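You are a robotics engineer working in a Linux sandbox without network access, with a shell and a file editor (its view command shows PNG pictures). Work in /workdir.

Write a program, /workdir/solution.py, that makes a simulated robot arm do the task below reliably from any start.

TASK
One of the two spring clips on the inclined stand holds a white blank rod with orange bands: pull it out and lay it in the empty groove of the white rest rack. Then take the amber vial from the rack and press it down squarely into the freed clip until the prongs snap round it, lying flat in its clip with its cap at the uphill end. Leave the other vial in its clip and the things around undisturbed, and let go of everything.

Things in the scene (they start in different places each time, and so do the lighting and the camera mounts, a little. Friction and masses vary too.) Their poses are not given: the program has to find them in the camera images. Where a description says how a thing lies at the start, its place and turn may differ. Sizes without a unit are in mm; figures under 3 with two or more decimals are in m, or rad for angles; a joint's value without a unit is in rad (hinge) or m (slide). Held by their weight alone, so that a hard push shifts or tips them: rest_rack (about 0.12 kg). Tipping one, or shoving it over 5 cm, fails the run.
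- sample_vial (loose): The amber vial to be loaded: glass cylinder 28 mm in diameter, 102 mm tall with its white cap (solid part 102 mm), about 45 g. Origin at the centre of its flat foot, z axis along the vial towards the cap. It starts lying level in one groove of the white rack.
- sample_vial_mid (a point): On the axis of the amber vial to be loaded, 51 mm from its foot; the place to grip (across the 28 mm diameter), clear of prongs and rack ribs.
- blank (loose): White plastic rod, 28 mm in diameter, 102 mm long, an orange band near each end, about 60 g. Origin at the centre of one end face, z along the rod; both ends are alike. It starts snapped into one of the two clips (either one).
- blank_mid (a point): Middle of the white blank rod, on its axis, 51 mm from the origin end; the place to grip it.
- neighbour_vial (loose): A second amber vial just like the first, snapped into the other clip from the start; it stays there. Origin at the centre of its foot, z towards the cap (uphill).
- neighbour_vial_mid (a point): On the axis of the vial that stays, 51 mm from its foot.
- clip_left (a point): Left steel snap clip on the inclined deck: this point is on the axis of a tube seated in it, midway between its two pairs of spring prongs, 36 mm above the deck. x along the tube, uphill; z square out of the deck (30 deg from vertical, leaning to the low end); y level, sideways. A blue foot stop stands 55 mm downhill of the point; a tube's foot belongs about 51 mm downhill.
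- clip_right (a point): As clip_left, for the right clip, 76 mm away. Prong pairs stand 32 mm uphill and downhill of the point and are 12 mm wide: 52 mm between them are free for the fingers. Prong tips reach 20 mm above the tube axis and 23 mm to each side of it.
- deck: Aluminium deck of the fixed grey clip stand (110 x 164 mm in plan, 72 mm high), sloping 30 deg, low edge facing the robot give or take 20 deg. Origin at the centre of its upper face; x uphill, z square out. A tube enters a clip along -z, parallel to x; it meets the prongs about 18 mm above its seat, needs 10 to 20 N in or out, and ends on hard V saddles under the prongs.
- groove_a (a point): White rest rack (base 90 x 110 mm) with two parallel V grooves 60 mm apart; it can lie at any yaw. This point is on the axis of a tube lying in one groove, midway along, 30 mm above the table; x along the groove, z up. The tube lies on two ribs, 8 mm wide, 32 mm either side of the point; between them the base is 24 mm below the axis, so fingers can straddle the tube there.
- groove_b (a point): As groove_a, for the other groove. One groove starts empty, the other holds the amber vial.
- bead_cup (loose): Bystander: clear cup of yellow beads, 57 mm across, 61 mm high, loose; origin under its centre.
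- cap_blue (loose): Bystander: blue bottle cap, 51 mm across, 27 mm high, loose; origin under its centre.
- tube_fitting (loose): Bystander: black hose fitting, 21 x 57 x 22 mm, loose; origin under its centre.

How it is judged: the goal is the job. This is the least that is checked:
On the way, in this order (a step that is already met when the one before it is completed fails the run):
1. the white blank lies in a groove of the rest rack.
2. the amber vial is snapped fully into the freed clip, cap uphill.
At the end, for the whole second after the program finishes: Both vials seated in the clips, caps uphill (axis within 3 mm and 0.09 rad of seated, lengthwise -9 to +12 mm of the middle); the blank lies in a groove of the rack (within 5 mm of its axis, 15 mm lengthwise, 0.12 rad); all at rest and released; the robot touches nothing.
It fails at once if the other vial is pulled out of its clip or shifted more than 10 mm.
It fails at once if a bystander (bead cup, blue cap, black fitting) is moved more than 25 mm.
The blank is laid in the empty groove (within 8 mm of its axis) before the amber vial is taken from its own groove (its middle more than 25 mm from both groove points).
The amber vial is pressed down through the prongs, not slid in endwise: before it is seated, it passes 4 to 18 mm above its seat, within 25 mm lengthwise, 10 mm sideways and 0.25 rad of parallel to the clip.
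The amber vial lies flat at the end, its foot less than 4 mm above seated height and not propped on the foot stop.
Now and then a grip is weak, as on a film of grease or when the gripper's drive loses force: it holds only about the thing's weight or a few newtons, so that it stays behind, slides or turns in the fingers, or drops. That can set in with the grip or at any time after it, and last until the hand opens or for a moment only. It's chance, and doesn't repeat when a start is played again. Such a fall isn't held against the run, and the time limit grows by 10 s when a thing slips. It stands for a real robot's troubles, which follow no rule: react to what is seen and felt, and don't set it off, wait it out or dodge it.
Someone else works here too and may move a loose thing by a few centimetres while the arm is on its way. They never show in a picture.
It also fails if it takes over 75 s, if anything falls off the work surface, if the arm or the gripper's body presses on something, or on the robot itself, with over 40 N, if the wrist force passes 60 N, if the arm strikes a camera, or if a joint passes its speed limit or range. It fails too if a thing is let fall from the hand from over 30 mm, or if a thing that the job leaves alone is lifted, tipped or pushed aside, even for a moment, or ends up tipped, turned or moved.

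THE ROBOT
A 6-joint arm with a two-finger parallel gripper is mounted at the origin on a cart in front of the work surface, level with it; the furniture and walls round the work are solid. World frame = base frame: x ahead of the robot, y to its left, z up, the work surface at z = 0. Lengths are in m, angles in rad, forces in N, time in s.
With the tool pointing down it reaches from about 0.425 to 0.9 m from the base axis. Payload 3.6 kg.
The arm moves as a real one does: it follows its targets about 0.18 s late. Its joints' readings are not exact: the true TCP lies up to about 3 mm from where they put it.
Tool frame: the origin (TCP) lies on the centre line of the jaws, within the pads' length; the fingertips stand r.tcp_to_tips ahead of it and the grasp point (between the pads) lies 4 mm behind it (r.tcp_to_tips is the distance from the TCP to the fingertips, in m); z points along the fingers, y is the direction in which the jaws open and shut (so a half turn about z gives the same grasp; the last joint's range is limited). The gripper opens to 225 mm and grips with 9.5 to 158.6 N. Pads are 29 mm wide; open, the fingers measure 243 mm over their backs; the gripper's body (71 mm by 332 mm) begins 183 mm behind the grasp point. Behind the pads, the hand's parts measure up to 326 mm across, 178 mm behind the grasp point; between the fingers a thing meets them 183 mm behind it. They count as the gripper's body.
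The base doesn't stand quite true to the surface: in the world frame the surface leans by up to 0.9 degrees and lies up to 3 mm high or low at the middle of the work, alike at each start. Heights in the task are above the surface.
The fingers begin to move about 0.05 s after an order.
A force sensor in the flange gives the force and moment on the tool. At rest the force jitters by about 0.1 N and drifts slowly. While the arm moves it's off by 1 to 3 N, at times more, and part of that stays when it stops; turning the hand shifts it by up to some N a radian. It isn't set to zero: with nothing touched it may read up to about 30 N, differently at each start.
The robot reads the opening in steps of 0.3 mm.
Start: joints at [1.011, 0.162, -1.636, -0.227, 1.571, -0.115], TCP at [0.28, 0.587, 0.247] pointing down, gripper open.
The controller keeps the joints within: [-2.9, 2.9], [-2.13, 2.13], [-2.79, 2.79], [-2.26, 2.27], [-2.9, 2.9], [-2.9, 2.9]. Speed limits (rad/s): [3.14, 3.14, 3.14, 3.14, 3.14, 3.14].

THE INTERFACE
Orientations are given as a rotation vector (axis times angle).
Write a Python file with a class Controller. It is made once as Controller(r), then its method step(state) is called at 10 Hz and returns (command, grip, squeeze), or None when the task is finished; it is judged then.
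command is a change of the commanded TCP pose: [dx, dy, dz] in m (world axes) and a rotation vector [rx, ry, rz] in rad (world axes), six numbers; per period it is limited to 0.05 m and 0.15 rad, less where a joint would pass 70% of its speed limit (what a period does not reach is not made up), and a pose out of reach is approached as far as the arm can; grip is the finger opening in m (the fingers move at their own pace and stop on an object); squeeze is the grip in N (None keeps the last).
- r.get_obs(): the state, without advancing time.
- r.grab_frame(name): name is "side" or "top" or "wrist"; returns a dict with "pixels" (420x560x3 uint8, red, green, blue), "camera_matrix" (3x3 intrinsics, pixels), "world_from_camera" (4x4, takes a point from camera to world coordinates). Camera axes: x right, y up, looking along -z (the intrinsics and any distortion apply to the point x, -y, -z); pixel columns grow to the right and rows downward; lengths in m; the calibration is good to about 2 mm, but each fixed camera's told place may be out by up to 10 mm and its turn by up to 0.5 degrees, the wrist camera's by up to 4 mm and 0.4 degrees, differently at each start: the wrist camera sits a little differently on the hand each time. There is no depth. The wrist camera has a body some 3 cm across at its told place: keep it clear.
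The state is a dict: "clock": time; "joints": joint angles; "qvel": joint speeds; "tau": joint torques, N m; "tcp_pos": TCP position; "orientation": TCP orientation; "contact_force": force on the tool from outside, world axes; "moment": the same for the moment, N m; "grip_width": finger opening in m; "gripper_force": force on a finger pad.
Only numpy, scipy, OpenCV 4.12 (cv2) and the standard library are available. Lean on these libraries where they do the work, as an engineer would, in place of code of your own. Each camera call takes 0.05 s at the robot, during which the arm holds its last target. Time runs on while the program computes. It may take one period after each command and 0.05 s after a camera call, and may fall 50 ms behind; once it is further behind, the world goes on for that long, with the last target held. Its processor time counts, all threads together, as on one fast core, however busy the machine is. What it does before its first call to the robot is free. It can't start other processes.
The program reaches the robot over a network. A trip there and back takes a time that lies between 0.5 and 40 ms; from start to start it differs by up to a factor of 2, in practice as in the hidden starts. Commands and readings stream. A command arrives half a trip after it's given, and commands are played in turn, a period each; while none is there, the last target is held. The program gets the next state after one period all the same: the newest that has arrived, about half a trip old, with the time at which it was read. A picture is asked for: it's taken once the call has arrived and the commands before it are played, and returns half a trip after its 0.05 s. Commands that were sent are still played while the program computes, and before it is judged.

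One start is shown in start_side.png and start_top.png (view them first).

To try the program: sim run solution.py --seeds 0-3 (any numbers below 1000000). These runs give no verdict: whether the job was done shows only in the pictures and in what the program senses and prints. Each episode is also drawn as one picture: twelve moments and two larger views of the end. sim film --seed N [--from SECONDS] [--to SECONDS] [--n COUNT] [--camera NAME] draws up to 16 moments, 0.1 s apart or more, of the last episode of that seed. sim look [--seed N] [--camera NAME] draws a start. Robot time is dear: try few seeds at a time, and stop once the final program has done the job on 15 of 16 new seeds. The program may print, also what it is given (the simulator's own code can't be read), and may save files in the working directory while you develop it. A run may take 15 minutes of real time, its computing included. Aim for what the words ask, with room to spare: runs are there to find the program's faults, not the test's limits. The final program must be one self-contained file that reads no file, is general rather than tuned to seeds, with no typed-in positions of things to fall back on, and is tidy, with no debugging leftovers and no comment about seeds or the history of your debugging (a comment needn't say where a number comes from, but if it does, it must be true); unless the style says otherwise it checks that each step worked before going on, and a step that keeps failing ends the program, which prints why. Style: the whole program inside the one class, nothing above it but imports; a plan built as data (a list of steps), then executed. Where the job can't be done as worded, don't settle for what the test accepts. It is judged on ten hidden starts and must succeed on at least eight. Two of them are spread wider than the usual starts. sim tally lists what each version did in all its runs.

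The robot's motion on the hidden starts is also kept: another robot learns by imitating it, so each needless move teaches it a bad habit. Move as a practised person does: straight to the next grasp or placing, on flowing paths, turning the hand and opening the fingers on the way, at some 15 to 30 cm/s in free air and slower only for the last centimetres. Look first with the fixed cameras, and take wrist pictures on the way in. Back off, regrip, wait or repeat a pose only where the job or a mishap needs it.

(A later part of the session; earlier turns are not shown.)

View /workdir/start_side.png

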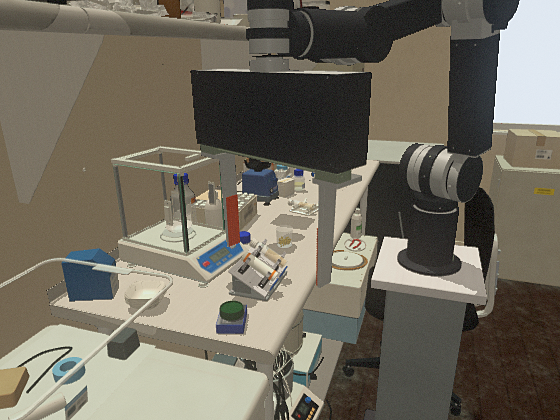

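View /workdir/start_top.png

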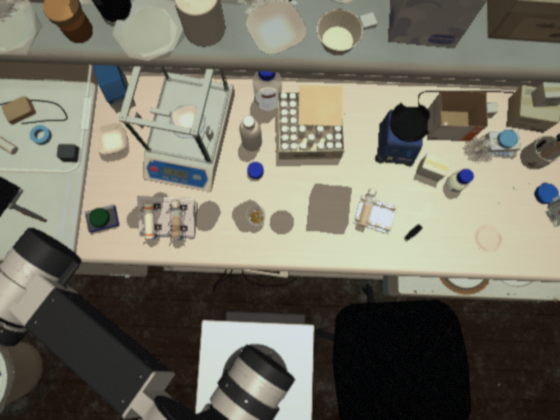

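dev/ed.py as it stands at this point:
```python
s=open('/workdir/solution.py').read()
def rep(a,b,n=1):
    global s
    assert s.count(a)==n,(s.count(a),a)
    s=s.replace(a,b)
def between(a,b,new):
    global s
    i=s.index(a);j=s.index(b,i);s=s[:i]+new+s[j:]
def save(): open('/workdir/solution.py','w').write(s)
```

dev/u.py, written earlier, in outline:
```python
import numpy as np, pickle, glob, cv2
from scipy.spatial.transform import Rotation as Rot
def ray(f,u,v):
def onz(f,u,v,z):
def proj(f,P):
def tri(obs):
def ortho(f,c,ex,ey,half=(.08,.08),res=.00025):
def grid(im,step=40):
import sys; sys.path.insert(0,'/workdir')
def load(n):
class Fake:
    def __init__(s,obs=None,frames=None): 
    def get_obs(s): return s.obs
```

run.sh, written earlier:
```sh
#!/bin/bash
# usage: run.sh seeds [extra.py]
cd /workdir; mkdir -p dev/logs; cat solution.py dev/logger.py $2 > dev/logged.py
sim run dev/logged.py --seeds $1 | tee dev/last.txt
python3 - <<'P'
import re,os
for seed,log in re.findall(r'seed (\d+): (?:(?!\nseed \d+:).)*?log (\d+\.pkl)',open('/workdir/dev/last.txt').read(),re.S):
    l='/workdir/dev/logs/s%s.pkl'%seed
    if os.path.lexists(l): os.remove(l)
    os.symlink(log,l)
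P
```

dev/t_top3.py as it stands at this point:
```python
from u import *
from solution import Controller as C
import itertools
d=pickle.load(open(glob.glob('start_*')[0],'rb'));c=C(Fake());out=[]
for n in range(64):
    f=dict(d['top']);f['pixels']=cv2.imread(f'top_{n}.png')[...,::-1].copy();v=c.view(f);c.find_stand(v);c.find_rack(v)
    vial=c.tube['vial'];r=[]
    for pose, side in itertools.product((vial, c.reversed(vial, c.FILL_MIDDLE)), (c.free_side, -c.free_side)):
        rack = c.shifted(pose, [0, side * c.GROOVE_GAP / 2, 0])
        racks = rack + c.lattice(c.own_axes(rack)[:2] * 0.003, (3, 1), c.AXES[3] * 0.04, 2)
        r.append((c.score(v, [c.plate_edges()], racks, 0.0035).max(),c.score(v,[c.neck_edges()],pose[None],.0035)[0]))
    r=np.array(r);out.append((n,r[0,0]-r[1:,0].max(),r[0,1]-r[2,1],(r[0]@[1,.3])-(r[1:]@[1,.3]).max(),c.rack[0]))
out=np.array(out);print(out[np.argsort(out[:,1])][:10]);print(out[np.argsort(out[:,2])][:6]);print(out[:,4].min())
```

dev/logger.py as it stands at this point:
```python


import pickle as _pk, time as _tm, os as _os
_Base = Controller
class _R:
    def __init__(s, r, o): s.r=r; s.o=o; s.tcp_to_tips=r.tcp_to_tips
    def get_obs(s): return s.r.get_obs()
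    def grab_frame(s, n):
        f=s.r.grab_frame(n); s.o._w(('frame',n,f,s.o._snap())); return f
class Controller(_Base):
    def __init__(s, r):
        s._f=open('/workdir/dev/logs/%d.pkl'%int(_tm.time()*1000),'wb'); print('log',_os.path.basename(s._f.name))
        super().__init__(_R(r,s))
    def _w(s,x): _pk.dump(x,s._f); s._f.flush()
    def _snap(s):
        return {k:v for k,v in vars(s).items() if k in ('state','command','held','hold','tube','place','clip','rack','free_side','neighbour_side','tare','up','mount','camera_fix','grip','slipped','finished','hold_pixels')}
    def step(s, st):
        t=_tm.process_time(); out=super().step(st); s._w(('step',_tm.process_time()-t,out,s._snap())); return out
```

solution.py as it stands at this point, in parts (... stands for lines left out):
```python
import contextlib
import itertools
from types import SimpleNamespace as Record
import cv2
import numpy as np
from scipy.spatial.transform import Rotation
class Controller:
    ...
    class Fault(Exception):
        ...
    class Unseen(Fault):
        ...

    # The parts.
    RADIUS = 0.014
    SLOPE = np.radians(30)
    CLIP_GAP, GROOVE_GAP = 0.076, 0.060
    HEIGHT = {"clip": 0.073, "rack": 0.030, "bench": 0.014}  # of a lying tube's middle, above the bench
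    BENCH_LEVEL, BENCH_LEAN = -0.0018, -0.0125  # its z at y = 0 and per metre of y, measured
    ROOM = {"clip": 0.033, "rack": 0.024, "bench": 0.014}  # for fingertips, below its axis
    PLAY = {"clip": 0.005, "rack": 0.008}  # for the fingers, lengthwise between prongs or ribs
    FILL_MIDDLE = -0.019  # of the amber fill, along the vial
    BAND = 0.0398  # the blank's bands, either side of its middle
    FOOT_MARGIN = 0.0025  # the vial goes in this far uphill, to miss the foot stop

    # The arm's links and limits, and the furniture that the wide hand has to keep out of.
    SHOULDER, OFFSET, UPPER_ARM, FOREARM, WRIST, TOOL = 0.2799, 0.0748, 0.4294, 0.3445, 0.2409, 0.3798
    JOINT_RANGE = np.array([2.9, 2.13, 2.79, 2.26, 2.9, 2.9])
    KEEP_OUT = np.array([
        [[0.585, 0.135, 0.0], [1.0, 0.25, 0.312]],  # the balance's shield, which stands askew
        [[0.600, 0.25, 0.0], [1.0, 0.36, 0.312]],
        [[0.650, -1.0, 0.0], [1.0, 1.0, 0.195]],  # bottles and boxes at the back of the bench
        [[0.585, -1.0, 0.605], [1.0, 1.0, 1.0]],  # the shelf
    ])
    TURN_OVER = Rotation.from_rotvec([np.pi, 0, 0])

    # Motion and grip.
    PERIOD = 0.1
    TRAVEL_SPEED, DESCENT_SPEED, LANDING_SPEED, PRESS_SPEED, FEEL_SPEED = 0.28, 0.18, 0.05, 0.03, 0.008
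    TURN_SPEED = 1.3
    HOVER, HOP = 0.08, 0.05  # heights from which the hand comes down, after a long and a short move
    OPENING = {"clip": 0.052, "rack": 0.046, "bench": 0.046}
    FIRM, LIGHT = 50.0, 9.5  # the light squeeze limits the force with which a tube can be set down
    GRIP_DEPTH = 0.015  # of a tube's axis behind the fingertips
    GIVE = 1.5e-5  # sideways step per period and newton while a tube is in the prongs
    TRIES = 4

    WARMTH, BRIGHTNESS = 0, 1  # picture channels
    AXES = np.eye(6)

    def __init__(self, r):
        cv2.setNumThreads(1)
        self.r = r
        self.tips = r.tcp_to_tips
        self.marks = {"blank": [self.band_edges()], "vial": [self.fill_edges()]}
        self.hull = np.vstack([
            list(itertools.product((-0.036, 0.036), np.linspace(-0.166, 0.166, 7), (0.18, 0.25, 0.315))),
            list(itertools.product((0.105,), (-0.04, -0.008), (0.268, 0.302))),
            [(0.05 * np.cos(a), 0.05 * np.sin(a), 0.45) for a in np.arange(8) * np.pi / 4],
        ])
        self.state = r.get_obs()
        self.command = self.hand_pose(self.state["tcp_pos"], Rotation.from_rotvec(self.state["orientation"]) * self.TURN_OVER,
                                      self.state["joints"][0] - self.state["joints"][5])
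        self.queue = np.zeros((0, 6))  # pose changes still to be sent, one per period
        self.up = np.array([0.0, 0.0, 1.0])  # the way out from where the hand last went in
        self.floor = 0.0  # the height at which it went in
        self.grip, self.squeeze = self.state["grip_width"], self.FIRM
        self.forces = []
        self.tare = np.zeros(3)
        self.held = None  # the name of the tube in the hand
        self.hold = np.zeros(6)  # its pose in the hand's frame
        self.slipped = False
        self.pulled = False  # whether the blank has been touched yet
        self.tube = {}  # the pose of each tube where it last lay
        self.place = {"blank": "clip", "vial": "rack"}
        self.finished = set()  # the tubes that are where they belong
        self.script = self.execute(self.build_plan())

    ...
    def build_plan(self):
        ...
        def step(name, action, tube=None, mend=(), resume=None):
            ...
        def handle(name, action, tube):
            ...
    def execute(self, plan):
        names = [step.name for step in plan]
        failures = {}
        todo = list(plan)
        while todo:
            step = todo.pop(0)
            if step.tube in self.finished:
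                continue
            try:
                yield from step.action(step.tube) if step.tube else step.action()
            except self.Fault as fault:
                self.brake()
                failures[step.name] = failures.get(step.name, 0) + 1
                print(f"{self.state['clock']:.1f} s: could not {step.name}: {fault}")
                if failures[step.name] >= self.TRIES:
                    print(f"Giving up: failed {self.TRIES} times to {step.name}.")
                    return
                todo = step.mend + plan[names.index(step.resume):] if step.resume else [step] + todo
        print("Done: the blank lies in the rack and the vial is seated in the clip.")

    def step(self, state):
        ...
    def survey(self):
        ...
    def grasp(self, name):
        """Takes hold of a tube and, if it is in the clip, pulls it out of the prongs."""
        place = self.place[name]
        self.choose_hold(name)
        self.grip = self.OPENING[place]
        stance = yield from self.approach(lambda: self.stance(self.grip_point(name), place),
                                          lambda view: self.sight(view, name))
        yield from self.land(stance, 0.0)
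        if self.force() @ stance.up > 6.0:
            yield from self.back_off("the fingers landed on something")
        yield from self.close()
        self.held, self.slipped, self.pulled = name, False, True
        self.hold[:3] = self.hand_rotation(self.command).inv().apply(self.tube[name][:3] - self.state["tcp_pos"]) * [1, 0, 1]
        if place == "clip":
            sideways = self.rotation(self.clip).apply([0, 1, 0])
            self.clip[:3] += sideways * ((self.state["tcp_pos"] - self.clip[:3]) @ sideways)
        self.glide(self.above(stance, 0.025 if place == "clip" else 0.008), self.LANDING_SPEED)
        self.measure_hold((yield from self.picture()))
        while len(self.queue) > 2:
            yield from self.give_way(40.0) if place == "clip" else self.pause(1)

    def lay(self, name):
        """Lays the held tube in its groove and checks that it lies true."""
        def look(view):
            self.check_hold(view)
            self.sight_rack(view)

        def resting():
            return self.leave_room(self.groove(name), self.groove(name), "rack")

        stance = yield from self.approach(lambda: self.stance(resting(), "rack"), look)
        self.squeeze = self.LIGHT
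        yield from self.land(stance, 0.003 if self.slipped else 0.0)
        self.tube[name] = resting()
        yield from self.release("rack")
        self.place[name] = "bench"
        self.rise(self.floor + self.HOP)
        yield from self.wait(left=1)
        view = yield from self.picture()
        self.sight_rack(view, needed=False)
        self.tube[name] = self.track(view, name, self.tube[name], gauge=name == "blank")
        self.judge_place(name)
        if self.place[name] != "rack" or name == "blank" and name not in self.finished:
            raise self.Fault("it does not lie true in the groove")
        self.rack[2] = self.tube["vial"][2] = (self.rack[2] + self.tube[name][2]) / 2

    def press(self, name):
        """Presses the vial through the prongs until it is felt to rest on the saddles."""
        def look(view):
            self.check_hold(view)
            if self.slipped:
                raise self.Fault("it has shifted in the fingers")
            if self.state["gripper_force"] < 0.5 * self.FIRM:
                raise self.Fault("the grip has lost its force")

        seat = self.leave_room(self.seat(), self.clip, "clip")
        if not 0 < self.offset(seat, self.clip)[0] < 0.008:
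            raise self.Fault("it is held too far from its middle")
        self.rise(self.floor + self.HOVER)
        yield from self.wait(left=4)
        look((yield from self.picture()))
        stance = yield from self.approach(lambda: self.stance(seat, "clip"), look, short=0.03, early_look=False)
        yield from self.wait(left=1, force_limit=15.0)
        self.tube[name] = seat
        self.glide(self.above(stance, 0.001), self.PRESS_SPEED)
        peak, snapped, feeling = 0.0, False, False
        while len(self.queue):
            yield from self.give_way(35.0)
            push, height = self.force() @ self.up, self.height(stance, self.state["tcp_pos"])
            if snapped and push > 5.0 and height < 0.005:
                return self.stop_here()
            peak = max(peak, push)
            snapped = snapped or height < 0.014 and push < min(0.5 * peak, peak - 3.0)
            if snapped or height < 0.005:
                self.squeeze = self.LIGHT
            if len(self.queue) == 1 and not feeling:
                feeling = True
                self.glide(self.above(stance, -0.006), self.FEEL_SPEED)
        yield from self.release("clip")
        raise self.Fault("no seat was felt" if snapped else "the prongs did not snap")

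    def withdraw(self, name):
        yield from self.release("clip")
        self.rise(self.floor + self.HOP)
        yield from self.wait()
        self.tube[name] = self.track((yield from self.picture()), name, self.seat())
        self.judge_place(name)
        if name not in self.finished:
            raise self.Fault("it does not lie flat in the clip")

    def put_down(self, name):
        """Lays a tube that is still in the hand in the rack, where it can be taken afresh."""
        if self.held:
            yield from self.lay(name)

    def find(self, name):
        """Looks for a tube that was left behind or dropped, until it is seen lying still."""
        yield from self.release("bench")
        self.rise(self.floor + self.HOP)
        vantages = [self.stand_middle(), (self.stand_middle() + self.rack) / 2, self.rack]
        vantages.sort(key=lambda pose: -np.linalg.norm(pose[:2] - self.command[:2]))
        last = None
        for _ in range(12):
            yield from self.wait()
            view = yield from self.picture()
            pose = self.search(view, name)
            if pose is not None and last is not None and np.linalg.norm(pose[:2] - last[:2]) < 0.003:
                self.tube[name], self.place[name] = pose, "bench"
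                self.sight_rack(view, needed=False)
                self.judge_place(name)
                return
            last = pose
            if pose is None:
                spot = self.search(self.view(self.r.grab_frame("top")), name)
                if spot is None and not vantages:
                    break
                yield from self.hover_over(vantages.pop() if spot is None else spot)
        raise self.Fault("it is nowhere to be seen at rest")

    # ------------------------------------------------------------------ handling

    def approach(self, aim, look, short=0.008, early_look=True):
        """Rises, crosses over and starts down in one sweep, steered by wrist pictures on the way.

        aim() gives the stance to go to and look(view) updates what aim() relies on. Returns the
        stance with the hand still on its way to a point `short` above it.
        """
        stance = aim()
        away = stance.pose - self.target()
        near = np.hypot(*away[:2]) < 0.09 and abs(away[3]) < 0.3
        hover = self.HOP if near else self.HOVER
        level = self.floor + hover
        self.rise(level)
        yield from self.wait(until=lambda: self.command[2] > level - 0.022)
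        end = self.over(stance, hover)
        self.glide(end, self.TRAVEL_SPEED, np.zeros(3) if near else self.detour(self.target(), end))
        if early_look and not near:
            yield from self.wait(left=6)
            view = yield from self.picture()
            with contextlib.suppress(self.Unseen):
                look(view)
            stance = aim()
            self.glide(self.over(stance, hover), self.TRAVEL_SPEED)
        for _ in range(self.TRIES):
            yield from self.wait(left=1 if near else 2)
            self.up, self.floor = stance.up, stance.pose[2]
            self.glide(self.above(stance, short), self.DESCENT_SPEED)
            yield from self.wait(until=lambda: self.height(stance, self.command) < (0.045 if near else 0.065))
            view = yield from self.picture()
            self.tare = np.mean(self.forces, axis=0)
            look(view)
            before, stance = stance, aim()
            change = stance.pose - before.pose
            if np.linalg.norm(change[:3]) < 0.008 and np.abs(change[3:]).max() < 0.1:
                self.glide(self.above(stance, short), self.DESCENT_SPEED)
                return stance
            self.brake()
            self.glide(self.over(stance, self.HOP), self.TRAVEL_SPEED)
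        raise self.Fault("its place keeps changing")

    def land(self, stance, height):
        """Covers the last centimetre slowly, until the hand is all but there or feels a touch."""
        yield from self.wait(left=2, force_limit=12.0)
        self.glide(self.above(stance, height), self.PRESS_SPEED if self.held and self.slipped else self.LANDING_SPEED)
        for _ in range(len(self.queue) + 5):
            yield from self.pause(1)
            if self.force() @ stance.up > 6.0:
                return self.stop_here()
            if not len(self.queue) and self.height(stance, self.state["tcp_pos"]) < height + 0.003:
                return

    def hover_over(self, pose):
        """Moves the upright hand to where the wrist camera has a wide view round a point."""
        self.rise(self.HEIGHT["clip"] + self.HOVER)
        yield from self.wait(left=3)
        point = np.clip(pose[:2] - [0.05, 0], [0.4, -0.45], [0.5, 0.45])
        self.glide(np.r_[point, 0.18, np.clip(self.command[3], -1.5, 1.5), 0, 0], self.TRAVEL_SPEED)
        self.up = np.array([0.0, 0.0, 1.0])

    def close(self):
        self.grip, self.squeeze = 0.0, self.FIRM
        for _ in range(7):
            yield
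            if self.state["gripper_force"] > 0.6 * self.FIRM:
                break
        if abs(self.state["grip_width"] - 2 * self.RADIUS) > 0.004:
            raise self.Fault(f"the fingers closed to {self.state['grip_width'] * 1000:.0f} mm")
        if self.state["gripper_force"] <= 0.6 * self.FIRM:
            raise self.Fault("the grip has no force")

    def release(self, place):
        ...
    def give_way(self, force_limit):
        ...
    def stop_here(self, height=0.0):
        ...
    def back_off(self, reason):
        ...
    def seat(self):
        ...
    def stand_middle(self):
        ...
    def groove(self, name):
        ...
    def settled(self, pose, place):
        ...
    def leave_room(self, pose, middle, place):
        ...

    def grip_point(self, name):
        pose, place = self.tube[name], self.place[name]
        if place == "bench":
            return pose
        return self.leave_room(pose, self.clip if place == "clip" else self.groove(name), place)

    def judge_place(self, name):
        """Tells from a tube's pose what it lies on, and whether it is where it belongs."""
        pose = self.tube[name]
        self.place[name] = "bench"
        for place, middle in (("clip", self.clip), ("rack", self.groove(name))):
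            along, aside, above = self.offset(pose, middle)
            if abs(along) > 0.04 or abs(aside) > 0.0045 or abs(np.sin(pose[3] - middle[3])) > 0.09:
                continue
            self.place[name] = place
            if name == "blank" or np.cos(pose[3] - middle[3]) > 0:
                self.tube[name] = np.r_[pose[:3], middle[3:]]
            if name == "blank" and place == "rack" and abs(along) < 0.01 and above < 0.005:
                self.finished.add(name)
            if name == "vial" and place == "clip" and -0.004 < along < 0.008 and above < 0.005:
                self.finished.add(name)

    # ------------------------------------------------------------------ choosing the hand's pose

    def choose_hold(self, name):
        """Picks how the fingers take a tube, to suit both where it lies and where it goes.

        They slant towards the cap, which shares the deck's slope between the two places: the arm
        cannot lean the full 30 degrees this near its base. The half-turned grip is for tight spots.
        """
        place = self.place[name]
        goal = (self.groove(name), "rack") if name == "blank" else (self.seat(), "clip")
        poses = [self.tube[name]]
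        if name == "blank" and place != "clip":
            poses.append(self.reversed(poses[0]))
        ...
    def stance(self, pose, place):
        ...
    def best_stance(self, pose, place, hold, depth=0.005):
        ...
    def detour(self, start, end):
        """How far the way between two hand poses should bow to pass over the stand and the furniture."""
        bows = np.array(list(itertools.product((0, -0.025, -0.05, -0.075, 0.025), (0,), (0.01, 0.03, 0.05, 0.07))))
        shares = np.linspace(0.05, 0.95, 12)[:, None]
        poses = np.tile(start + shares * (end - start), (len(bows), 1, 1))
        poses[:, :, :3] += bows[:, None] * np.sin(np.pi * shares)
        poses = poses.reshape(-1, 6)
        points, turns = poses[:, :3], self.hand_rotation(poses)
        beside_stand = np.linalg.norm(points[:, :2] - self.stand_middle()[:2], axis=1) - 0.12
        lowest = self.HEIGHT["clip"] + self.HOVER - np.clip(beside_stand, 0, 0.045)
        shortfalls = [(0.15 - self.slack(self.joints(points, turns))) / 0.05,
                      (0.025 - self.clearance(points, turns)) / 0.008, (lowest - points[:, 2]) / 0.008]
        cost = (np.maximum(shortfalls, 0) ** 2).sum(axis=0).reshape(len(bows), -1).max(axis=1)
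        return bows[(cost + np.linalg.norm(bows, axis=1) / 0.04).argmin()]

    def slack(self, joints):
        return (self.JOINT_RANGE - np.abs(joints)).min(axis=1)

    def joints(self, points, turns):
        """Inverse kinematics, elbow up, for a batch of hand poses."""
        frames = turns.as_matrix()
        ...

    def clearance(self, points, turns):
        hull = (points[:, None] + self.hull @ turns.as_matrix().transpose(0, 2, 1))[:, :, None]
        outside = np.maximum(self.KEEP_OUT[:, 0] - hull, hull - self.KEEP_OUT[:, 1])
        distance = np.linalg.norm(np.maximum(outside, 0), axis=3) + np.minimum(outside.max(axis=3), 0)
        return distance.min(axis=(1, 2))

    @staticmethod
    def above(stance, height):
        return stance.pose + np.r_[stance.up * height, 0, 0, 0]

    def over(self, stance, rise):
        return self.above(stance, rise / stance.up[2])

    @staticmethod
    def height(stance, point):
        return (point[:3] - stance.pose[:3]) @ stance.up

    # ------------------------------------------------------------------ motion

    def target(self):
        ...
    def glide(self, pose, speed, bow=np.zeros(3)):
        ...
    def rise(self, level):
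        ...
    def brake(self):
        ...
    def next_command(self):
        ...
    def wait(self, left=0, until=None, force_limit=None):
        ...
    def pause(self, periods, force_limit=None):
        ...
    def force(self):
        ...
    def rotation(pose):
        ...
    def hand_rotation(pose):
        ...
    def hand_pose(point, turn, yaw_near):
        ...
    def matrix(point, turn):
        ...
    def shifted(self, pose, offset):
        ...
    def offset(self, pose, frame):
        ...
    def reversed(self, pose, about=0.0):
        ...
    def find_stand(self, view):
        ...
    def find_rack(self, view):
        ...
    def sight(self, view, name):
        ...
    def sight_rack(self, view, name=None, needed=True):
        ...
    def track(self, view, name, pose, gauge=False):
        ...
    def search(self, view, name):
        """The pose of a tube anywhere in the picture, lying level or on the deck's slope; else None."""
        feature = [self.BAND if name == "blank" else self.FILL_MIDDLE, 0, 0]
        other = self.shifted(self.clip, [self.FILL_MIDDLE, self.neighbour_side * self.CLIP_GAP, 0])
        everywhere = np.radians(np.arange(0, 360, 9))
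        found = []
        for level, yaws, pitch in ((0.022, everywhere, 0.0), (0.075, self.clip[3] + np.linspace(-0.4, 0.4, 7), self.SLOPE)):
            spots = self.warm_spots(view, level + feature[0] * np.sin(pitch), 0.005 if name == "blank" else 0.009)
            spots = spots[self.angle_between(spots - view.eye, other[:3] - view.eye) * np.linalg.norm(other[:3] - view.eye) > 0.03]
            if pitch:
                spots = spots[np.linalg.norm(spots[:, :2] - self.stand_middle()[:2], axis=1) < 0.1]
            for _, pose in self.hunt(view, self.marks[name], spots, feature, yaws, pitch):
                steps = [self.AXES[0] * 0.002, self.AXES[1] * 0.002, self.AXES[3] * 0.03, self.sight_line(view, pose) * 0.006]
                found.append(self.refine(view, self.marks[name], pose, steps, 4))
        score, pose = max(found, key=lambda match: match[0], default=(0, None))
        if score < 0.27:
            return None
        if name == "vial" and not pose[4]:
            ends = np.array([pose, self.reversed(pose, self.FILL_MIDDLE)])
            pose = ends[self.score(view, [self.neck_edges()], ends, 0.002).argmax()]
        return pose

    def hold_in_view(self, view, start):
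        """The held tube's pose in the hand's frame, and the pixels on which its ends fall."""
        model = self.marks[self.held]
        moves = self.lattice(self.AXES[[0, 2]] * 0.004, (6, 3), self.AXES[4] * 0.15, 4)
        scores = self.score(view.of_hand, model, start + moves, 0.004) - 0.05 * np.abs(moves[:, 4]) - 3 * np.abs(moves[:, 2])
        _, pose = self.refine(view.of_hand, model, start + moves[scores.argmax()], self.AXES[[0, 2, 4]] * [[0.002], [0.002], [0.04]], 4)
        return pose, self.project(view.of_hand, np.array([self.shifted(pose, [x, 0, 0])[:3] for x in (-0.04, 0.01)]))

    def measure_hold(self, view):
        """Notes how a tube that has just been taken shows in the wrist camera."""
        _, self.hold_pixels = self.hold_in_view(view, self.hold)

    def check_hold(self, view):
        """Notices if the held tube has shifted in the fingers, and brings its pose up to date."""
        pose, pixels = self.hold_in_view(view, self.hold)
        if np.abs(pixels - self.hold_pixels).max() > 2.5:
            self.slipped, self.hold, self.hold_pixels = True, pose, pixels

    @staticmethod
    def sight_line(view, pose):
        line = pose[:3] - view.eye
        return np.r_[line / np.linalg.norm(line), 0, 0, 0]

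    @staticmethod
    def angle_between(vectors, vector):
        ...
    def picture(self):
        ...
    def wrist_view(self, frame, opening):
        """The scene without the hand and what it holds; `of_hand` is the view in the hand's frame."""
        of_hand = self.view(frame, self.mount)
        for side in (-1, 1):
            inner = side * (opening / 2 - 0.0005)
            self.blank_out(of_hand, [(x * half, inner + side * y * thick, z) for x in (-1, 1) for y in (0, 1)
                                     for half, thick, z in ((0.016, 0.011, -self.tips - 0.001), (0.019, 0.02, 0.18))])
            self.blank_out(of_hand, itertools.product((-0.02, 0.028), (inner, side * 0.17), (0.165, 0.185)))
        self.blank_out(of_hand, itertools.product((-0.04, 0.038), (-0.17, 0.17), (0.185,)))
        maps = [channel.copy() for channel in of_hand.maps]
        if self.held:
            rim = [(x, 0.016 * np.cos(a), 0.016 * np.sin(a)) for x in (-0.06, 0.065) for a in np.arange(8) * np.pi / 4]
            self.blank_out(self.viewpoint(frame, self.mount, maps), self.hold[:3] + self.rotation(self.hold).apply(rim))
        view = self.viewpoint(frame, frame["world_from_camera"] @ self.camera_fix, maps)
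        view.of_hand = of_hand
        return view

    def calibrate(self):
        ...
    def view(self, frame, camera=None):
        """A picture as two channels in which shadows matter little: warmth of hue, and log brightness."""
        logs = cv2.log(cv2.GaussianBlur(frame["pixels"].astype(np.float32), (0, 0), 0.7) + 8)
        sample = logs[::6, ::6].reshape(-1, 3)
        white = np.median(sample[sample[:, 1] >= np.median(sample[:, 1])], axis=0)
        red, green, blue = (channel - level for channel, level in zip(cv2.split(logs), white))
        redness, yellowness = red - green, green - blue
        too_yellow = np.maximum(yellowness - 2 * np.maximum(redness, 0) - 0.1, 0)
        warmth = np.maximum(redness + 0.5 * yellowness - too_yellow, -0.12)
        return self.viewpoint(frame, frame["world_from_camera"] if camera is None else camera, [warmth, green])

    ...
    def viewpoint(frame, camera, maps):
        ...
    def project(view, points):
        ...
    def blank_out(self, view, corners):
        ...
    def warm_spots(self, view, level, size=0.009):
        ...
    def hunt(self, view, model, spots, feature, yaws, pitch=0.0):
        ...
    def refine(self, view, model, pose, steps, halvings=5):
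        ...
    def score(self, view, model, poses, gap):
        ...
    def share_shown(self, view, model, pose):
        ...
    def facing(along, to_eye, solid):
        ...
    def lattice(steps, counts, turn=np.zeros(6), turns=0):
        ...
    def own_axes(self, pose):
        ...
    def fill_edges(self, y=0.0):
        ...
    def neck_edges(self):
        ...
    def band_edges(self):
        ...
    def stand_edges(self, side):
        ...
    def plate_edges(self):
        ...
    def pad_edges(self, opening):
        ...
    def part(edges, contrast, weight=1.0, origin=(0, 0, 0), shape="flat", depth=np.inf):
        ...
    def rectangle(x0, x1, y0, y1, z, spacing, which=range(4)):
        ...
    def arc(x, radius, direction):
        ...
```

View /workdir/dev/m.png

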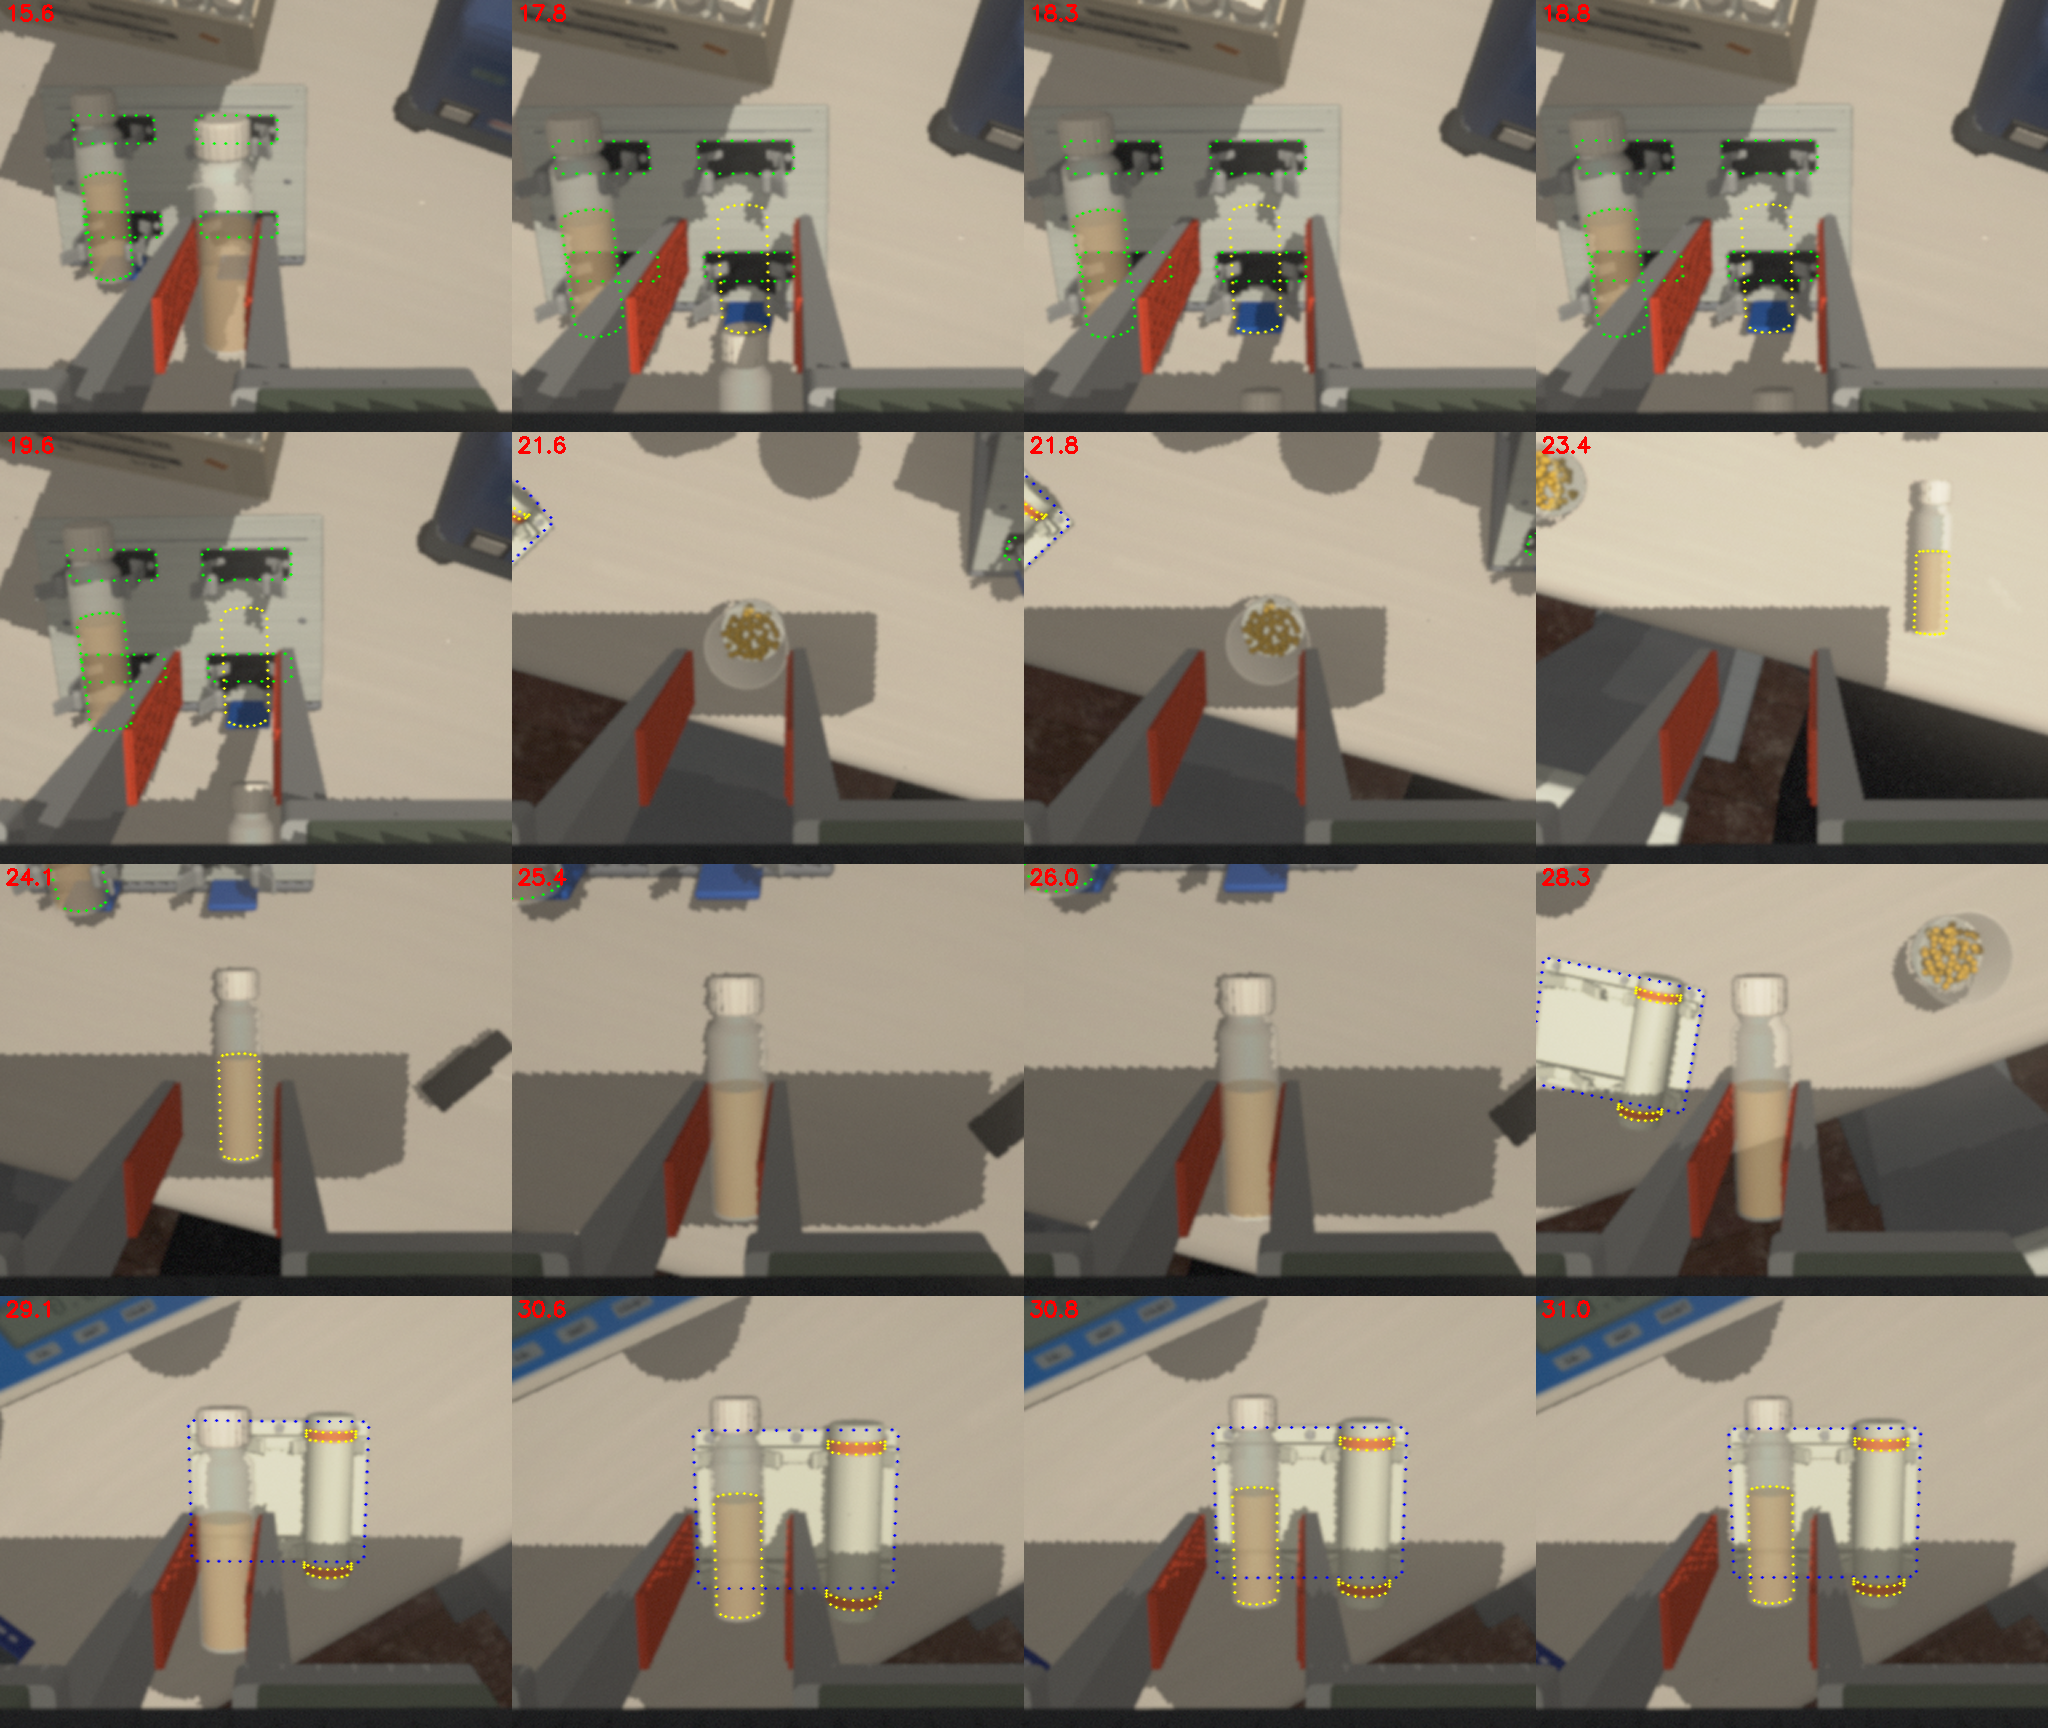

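```bash
cd /workdir/dev; python3 - <<'E'
from ed import *
rep('"rack": 0.024, "bench": 0.014}  # for','"rack": 0.024, "bench": 0.013}  # for')
rep("    FIRM, LIGHT = 50.0, 9.5  # the light squeeze limits the force with which a tube can be set down\n","    FIRM, MODERATE, LIGHT = 50.0, 24.0, 9.5  # the softer squeezes cap the force on a hard stop\n")
rep("        self.slipped = False\n        self.pulled","        self.slipped = False\n        self.lost = False  # whether the tube being worked on has to be looked for\n        self.pulled")
rep('''                self.brake()
                failures''','''                self.brake()
                self.lost = True
                failures''')
rep('''        self.squeeze = self.LIGHT
        yield from self.land(stance, 0.003 if self.slipped else 0.0)
''','''        yield from self.land(stance)
''')
rep("yield from self.land(stance, 0.0)","yield from self.land(stance)")
rep('''        self.rack[2] = self.tube["vial"][2] = (self.rack[2] + self.tube[name][2]) / 2
''','''        self.lost = False
''')
rep('''        self.tube[name] = self.track(view, name, self.tube[name], gauge=name == "blank")
        self.judge_place(name)
''','''        self.tube[name] = self.track(view, name, self.tube[name], gauge=name == "blank")
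        self.judge_place(name)
''')
between("        self.tube[name] = seat\n","    def withdraw",'''        self.tube[name], self.squeeze = seat, self.MODERATE
        try:
            yield from self.snap_in(stance)
            look((yield from self.picture()), self.LIGHT)
        except self.Fault:
            self.squeeze = self.FIRM  # a vial let go on the prongs' tips would slide off the stand
            raise

    def snap_in(self, stance):
        """The push rises as the prongs part, falls away as they close, and rises again on the saddles."""
        self.glide(self.above(stance, 0.001), self.PRESS_SPEED)
        peak, snapped, feeling = 0.0, False, False
        while len(self.queue):
            yield from self.give_way(35.0)
            push, height = self.force() @ self.up, self.height(stance, self.state["tcp_pos"])
            if snapped and push > 5.0 and height < 0.006:
                return self.stop_here()
            peak = max(peak, push)
            if not snapped and height < 0.014 and push < min(0.5 * peak, peak - 3.0):
                snapped, self.squeeze = True, self.LIGHT
            if snapped and not feeling and len(self.queue) <= 1:
                feeling = True
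                self.glide(self.above(stance, -0.006), self.FEEL_SPEED)
        raise self.Fault("no seat was felt" if snapped else "the prongs did not snap")

''')
rep('''        def look(view):
            self.check_hold(view)
            if self.slipped:
                raise self.Fault("it has shifted in the fingers")
            if self.state["gripper_force"] < 0.5 * self.FIRM:
                raise self.Fault("the grip has lost its force")
''','''        def look(view):
            self.check_hold(view)
            if self.slipped:
                raise self.Fault("it has shifted in the fingers")
            if self.squeeze == self.FIRM and self.state["gripper_force"] < self.LIGHT:
                raise self.Fault("the grip has lost its force")
''')
rep("look((yield from self.picture()), self.LIGHT)","look((yield from self.picture()))")
between("    def find(self","    # ------------------------------------------------------------------ handling",'''    def find(self, name):
        """Looks for a tube that was left behind or dropped, until it is seen lying still."""
        if not self.lost:
            return
        yield from self.release("bench")
        self.rise(self.floor + self.HOP)
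        vantages = [self.stand_middle(), (self.stand_middle() + self.rack) / 2, self.rack]
        vantages = [self.command] + sorted(vantages, key=lambda pose: abs(pose[1] - self.command[1]))
        last = None
        for _ in range(20):
            yield from self.wait()
            view = yield from self.picture()
            pose = self.search(view, name)
            if pose is None:
                if not vantages:
                    break
                spot = self.search(self.view(self.r.grab_frame("top")), name)
                vantage = vantages.pop(0)
                yield from self.hover_over(vantage if spot is None else spot)
            elif last is not None and np.linalg.norm(pose[:2] - last[:2]) < 0.002:
                self.tube[name], self.place[name] = pose, "bench"
                self.sight_rack(view, needed=False)
                self.judge_place(name)
                return
            last = pose
        raise self.Fault("it is nowhere to be seen at rest")

''')
rep('''        hover = self.HOP if near else self.HOVER
        level = self.floor + hover
        self.rise(level)
''','''        level = self.floor + self.HOP if near else max(self.floor + self.HOVER, self.safe_level(self.target()))
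        hover = self.HOP if near else max(self.HOVER, self.safe_level(stance.pose) - stance.pose[2])
        self.rise(level)
''')
rep('''            self.up, self.floor = stance.up, stance.pose[2]
            self.glide(self.above(stance, short), self.DESCENT_SPEED)
''','''            self.up, self.floor = stance.up, stance.pose[2]
            short = max(short, 0.025) if self.held and self.slipped else short
            self.glide(self.above(stance, short), self.DESCENT_SPEED)
''')
between("    def land(self","    def close(self",'''    def land(self, stance):
        """Covers the last of the way slowly, until the hand is all but there or feels a touch."""
        yield from self.wait(left=2, force_limit=15.0)
        self.glide(stance.pose, self.LANDING_SPEED)
        for _ in range(len(self.queue) + 5):
            yield from self.pause(1)
            height = self.height(stance, self.state["tcp_pos"])
            if self.held and height < 0.025:
                self.squeeze = self.LIGHT
            if self.force() @ stance.up > 6.0:
                return self.stop_here()
            if not len(self.queue) and height < 0.003:
                return

    def hover_over(self, pose):
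        """Moves the upright hand to where the wrist camera has a wide view round a point."""
        self.rise(self.HEIGHT["clip"] + self.HOVER)
        yield from self.wait(left=3)
        self.glide(np.r_[0.42, pose[1] - 0.1 * np.sign(pose[1]), 0.18, 0, 0, 0], self.TRAVEL_SPEED)
        self.up = np.array([0.0, 0.0, 1.0])

''')
rep('''        beside_stand = np.linalg.norm(points[:, :2] - self.stand_middle()[:2], axis=1) - 0.12
        lowest = self.HEIGHT["clip"] + self.HOVER - np.clip(beside_stand, 0, 0.045)
''','')
rep("(lowest - points[:, 2]) / 0.008]","(self.safe_level(points) - points[:, 2]) / 0.008]")
rep("    def slack(self",'''    def safe_level(self, points):
        """How high the hand has to be for a tube in it to pass over the stand and the things around."""
        beside_stand = np.linalg.norm(points[..., :2] - self.stand_middle()[:2], axis=-1) - 0.12
        return self.clip[2] + self.HOVER - 0.008 - np.clip(beside_stand, 0, 0.045)

    def slack(self''')
between("    def judge_place","    # ------------------------------------------------------------------ choosing",'''    def judge_place(self, name):
        """Tells from a tube's pose what it lies on, and whether it is where it belongs."""
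        pose = self.tube[name]
        for place, middle in (("clip", self.clip), ("rack", self.groove(name))):
            along, aside, above = self.offset(pose, middle)
            if abs(along) < 0.04 and abs(aside) < 0.0045 and abs(np.sin(pose[3] - middle[3])) < 0.09 and above > -0.012:
                break
        else:
            self.place[name] = "bench"
            if pose[2] < self.settled(pose, "bench")[2] + 0.008:
                self.tube[name] = self.settled(pose, "bench")
            return
        self.place[name] = place
        seated = above < 0.006
        self.tube[name] = self.shifted(middle, [along, aside, 0 if seated else above])
        if name == "blank" and place == "rack" and seated and abs(along) < 0.01:
            self.finished.add(name)
            self.rack[2] = self.tube["vial"][2] = middle[2] + above / 2
        elif name == "vial" and np.cos(pose[3] - middle[3]) < 0:
            self.tube[name] = self.reversed(self.tube[name])
        elif name == "vial" and place == "clip" and seated and -0.004 < along < 0.008:
            self.finished.add(name)

''')
rep('''        score, pose = max(found, key=lambda match: match[0], default=(0, None))
        if score < 0.27:
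            return None
''','''        score, pose = max(found, key=lambda match: match[0], default=(0, None))
        if pose is None or score < 0.35 * max(0.55, self.share_shown(view, self.marks[name], pose)):
            return None
''')
between("    def measure_hold","    @staticmethod\n    def sight_line",'''    def check_hold(self, view):
        """Notices if the held tube has shifted in the fingers since it was taken."""
        pose, pixels = self.hold_in_view(view, self.shown_hold)
        if np.abs(pixels - self.hold_pixels).max() > 2.5:
            self.slipped, self.shown_hold, self.hold_pixels = True, pose, pixels
            self.hold[0] = pose[0]

''')
rep("        self.measure_hold((yield from self.picture()))\n","        _, self.hold_pixels = self.hold_in_view((yield from self.picture()), self.hold)\n")
rep('''* [1, 0, 1]
''','''* [1, 0, 1]
        self.shown_hold = self.hold.copy()
''')
rep("self.hold[:3] + self.rotation(self.hold).apply(rim))","self.shown_hold[:3] + self.rotation(self.shown_hold).apply(rim))")
rep("warmth = np.maximum(redness + 0.5 * yellowness - too_yellow, -0.12)","warmth = np.maximum(redness + 0.5 * yellowness - 2 * cv2.blur(too_yellow, (7, 7)), -0.12)")
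save()
E
sed -i "s/'hold_pixels')/'hold_pixels','shown_hold','squeeze')/" logger.py
cat > t_top4.py <<'E'
from u import *
from solution import Controller as C
d=pickle.load(open(glob.glob('start_*')[0],'rb'));c=C(Fake());out=[]
for n in range(64):
    f=dict(d['top']);f['pixels']=cv2.imread(f'top_{n}.png')[...,::-1].copy();v=c.view(f);c.find_stand(v);c.find_rack(v)
    sp=c.warm_spots(v,.03);sp=sp[np.linalg.norm(sp[:,:2]-c.stand_middle()[:2],axis=1)>.1]
    m=c.hunt(v,c.marks['vial'],sp,[-.019,0,0],np.radians(np.arange(0,180,10)))
    good=[s for s,p in m if np.linalg.norm(p[:2]-c.tube['vial'][:2])<.06];bad=[(s,*p[:2]) for s,p in m if np.linalg.norm(p[:2]-c.tube['vial'][:2])>=.06]
    out.append((n,max(good),*max(bad,default=(0,0,0))))
out=np.array(out);print(out[np.argsort(out[:,1]-out[:,2])][:8],out[:,1].min())
E
python3 t_top4.py; python3 t_top3.py | tail -1; cd ..; dev/run.sh 3-6
```

```text
[[31.      0.5664  0.5417  0.3365 -0.5094]
 [59.      0.577   0.5474  0.342  -0.5153]
 [48.      0.4954  0.4609  0.4644  0.0265]
 [60.      0.4898  0.445   0.4139 -0.0247]
 [40.      0.5144  0.4618  0.4405  0.062 ]
 [53.      0.5583  0.4988  0.3379  0.3341]
 [63.      0.513   0.4487  0.4401  0.0309]
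 [30.      0.4976  0.4206  0.4975  0.0241]] 0.46061691641807556
0.3636049504840562
seed 3: ran (20.09 s, 0.17 s of it while the program computed)
  peaks (forces smoothed over 0.04 s; joint_speed as a share of its limit): {'wrist_N': 20.56, 'joint_speed': 0.51}
  printed:
    log 1799221409178.pkl
    Done: the blank lies in the rack and the vial is seated in the clip.
seed 4: ran (19.26 s, 0.56 s of it while the program computed)
  peaks (forces smoothed over 0.04 s; joint_speed as a share of its limit): {'wrist_N': 23.01, 'joint_speed': 0.3}
  printed:
    log 1799221414118.pkl
    Done: the blank lies in the rack and the vial is seated in the clip.
seed 5: ran (22.77 s, 0.44 s of it while the program computed)
  peaks (forces smoothed over 0.04 s; joint_speed as a share of its limit): {'wrist_N': 17.67, 'joint_speed': 0.27}
  printed:
    log 1799221413954.pkl
    Done: the blank lies in the rack and the vial is seated in the clip.
seed 6: ran (18.74 s, 0.37 s of it while the program computed)
  peaks (forces smoothed over 0.04 s; joint_speed as a share of its limit): {'wrist_N': 20.11, 'joint_speed': 0.34}
  printed:
    log 1799221414992.pkl
    Done: the blank lies in the rack and the vial is seated in the clip.
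seed 3 drawn, picture: /workdir/pics/film_11_3.png
seed 4 drawn, picture: /workdir/pics/film_11_4.png
seed 5 drawn, picture: /workdir/pics/film_11_5.png
seed 6 drawn, picture: /workdir/pics/film_11_6.png
4 run
```

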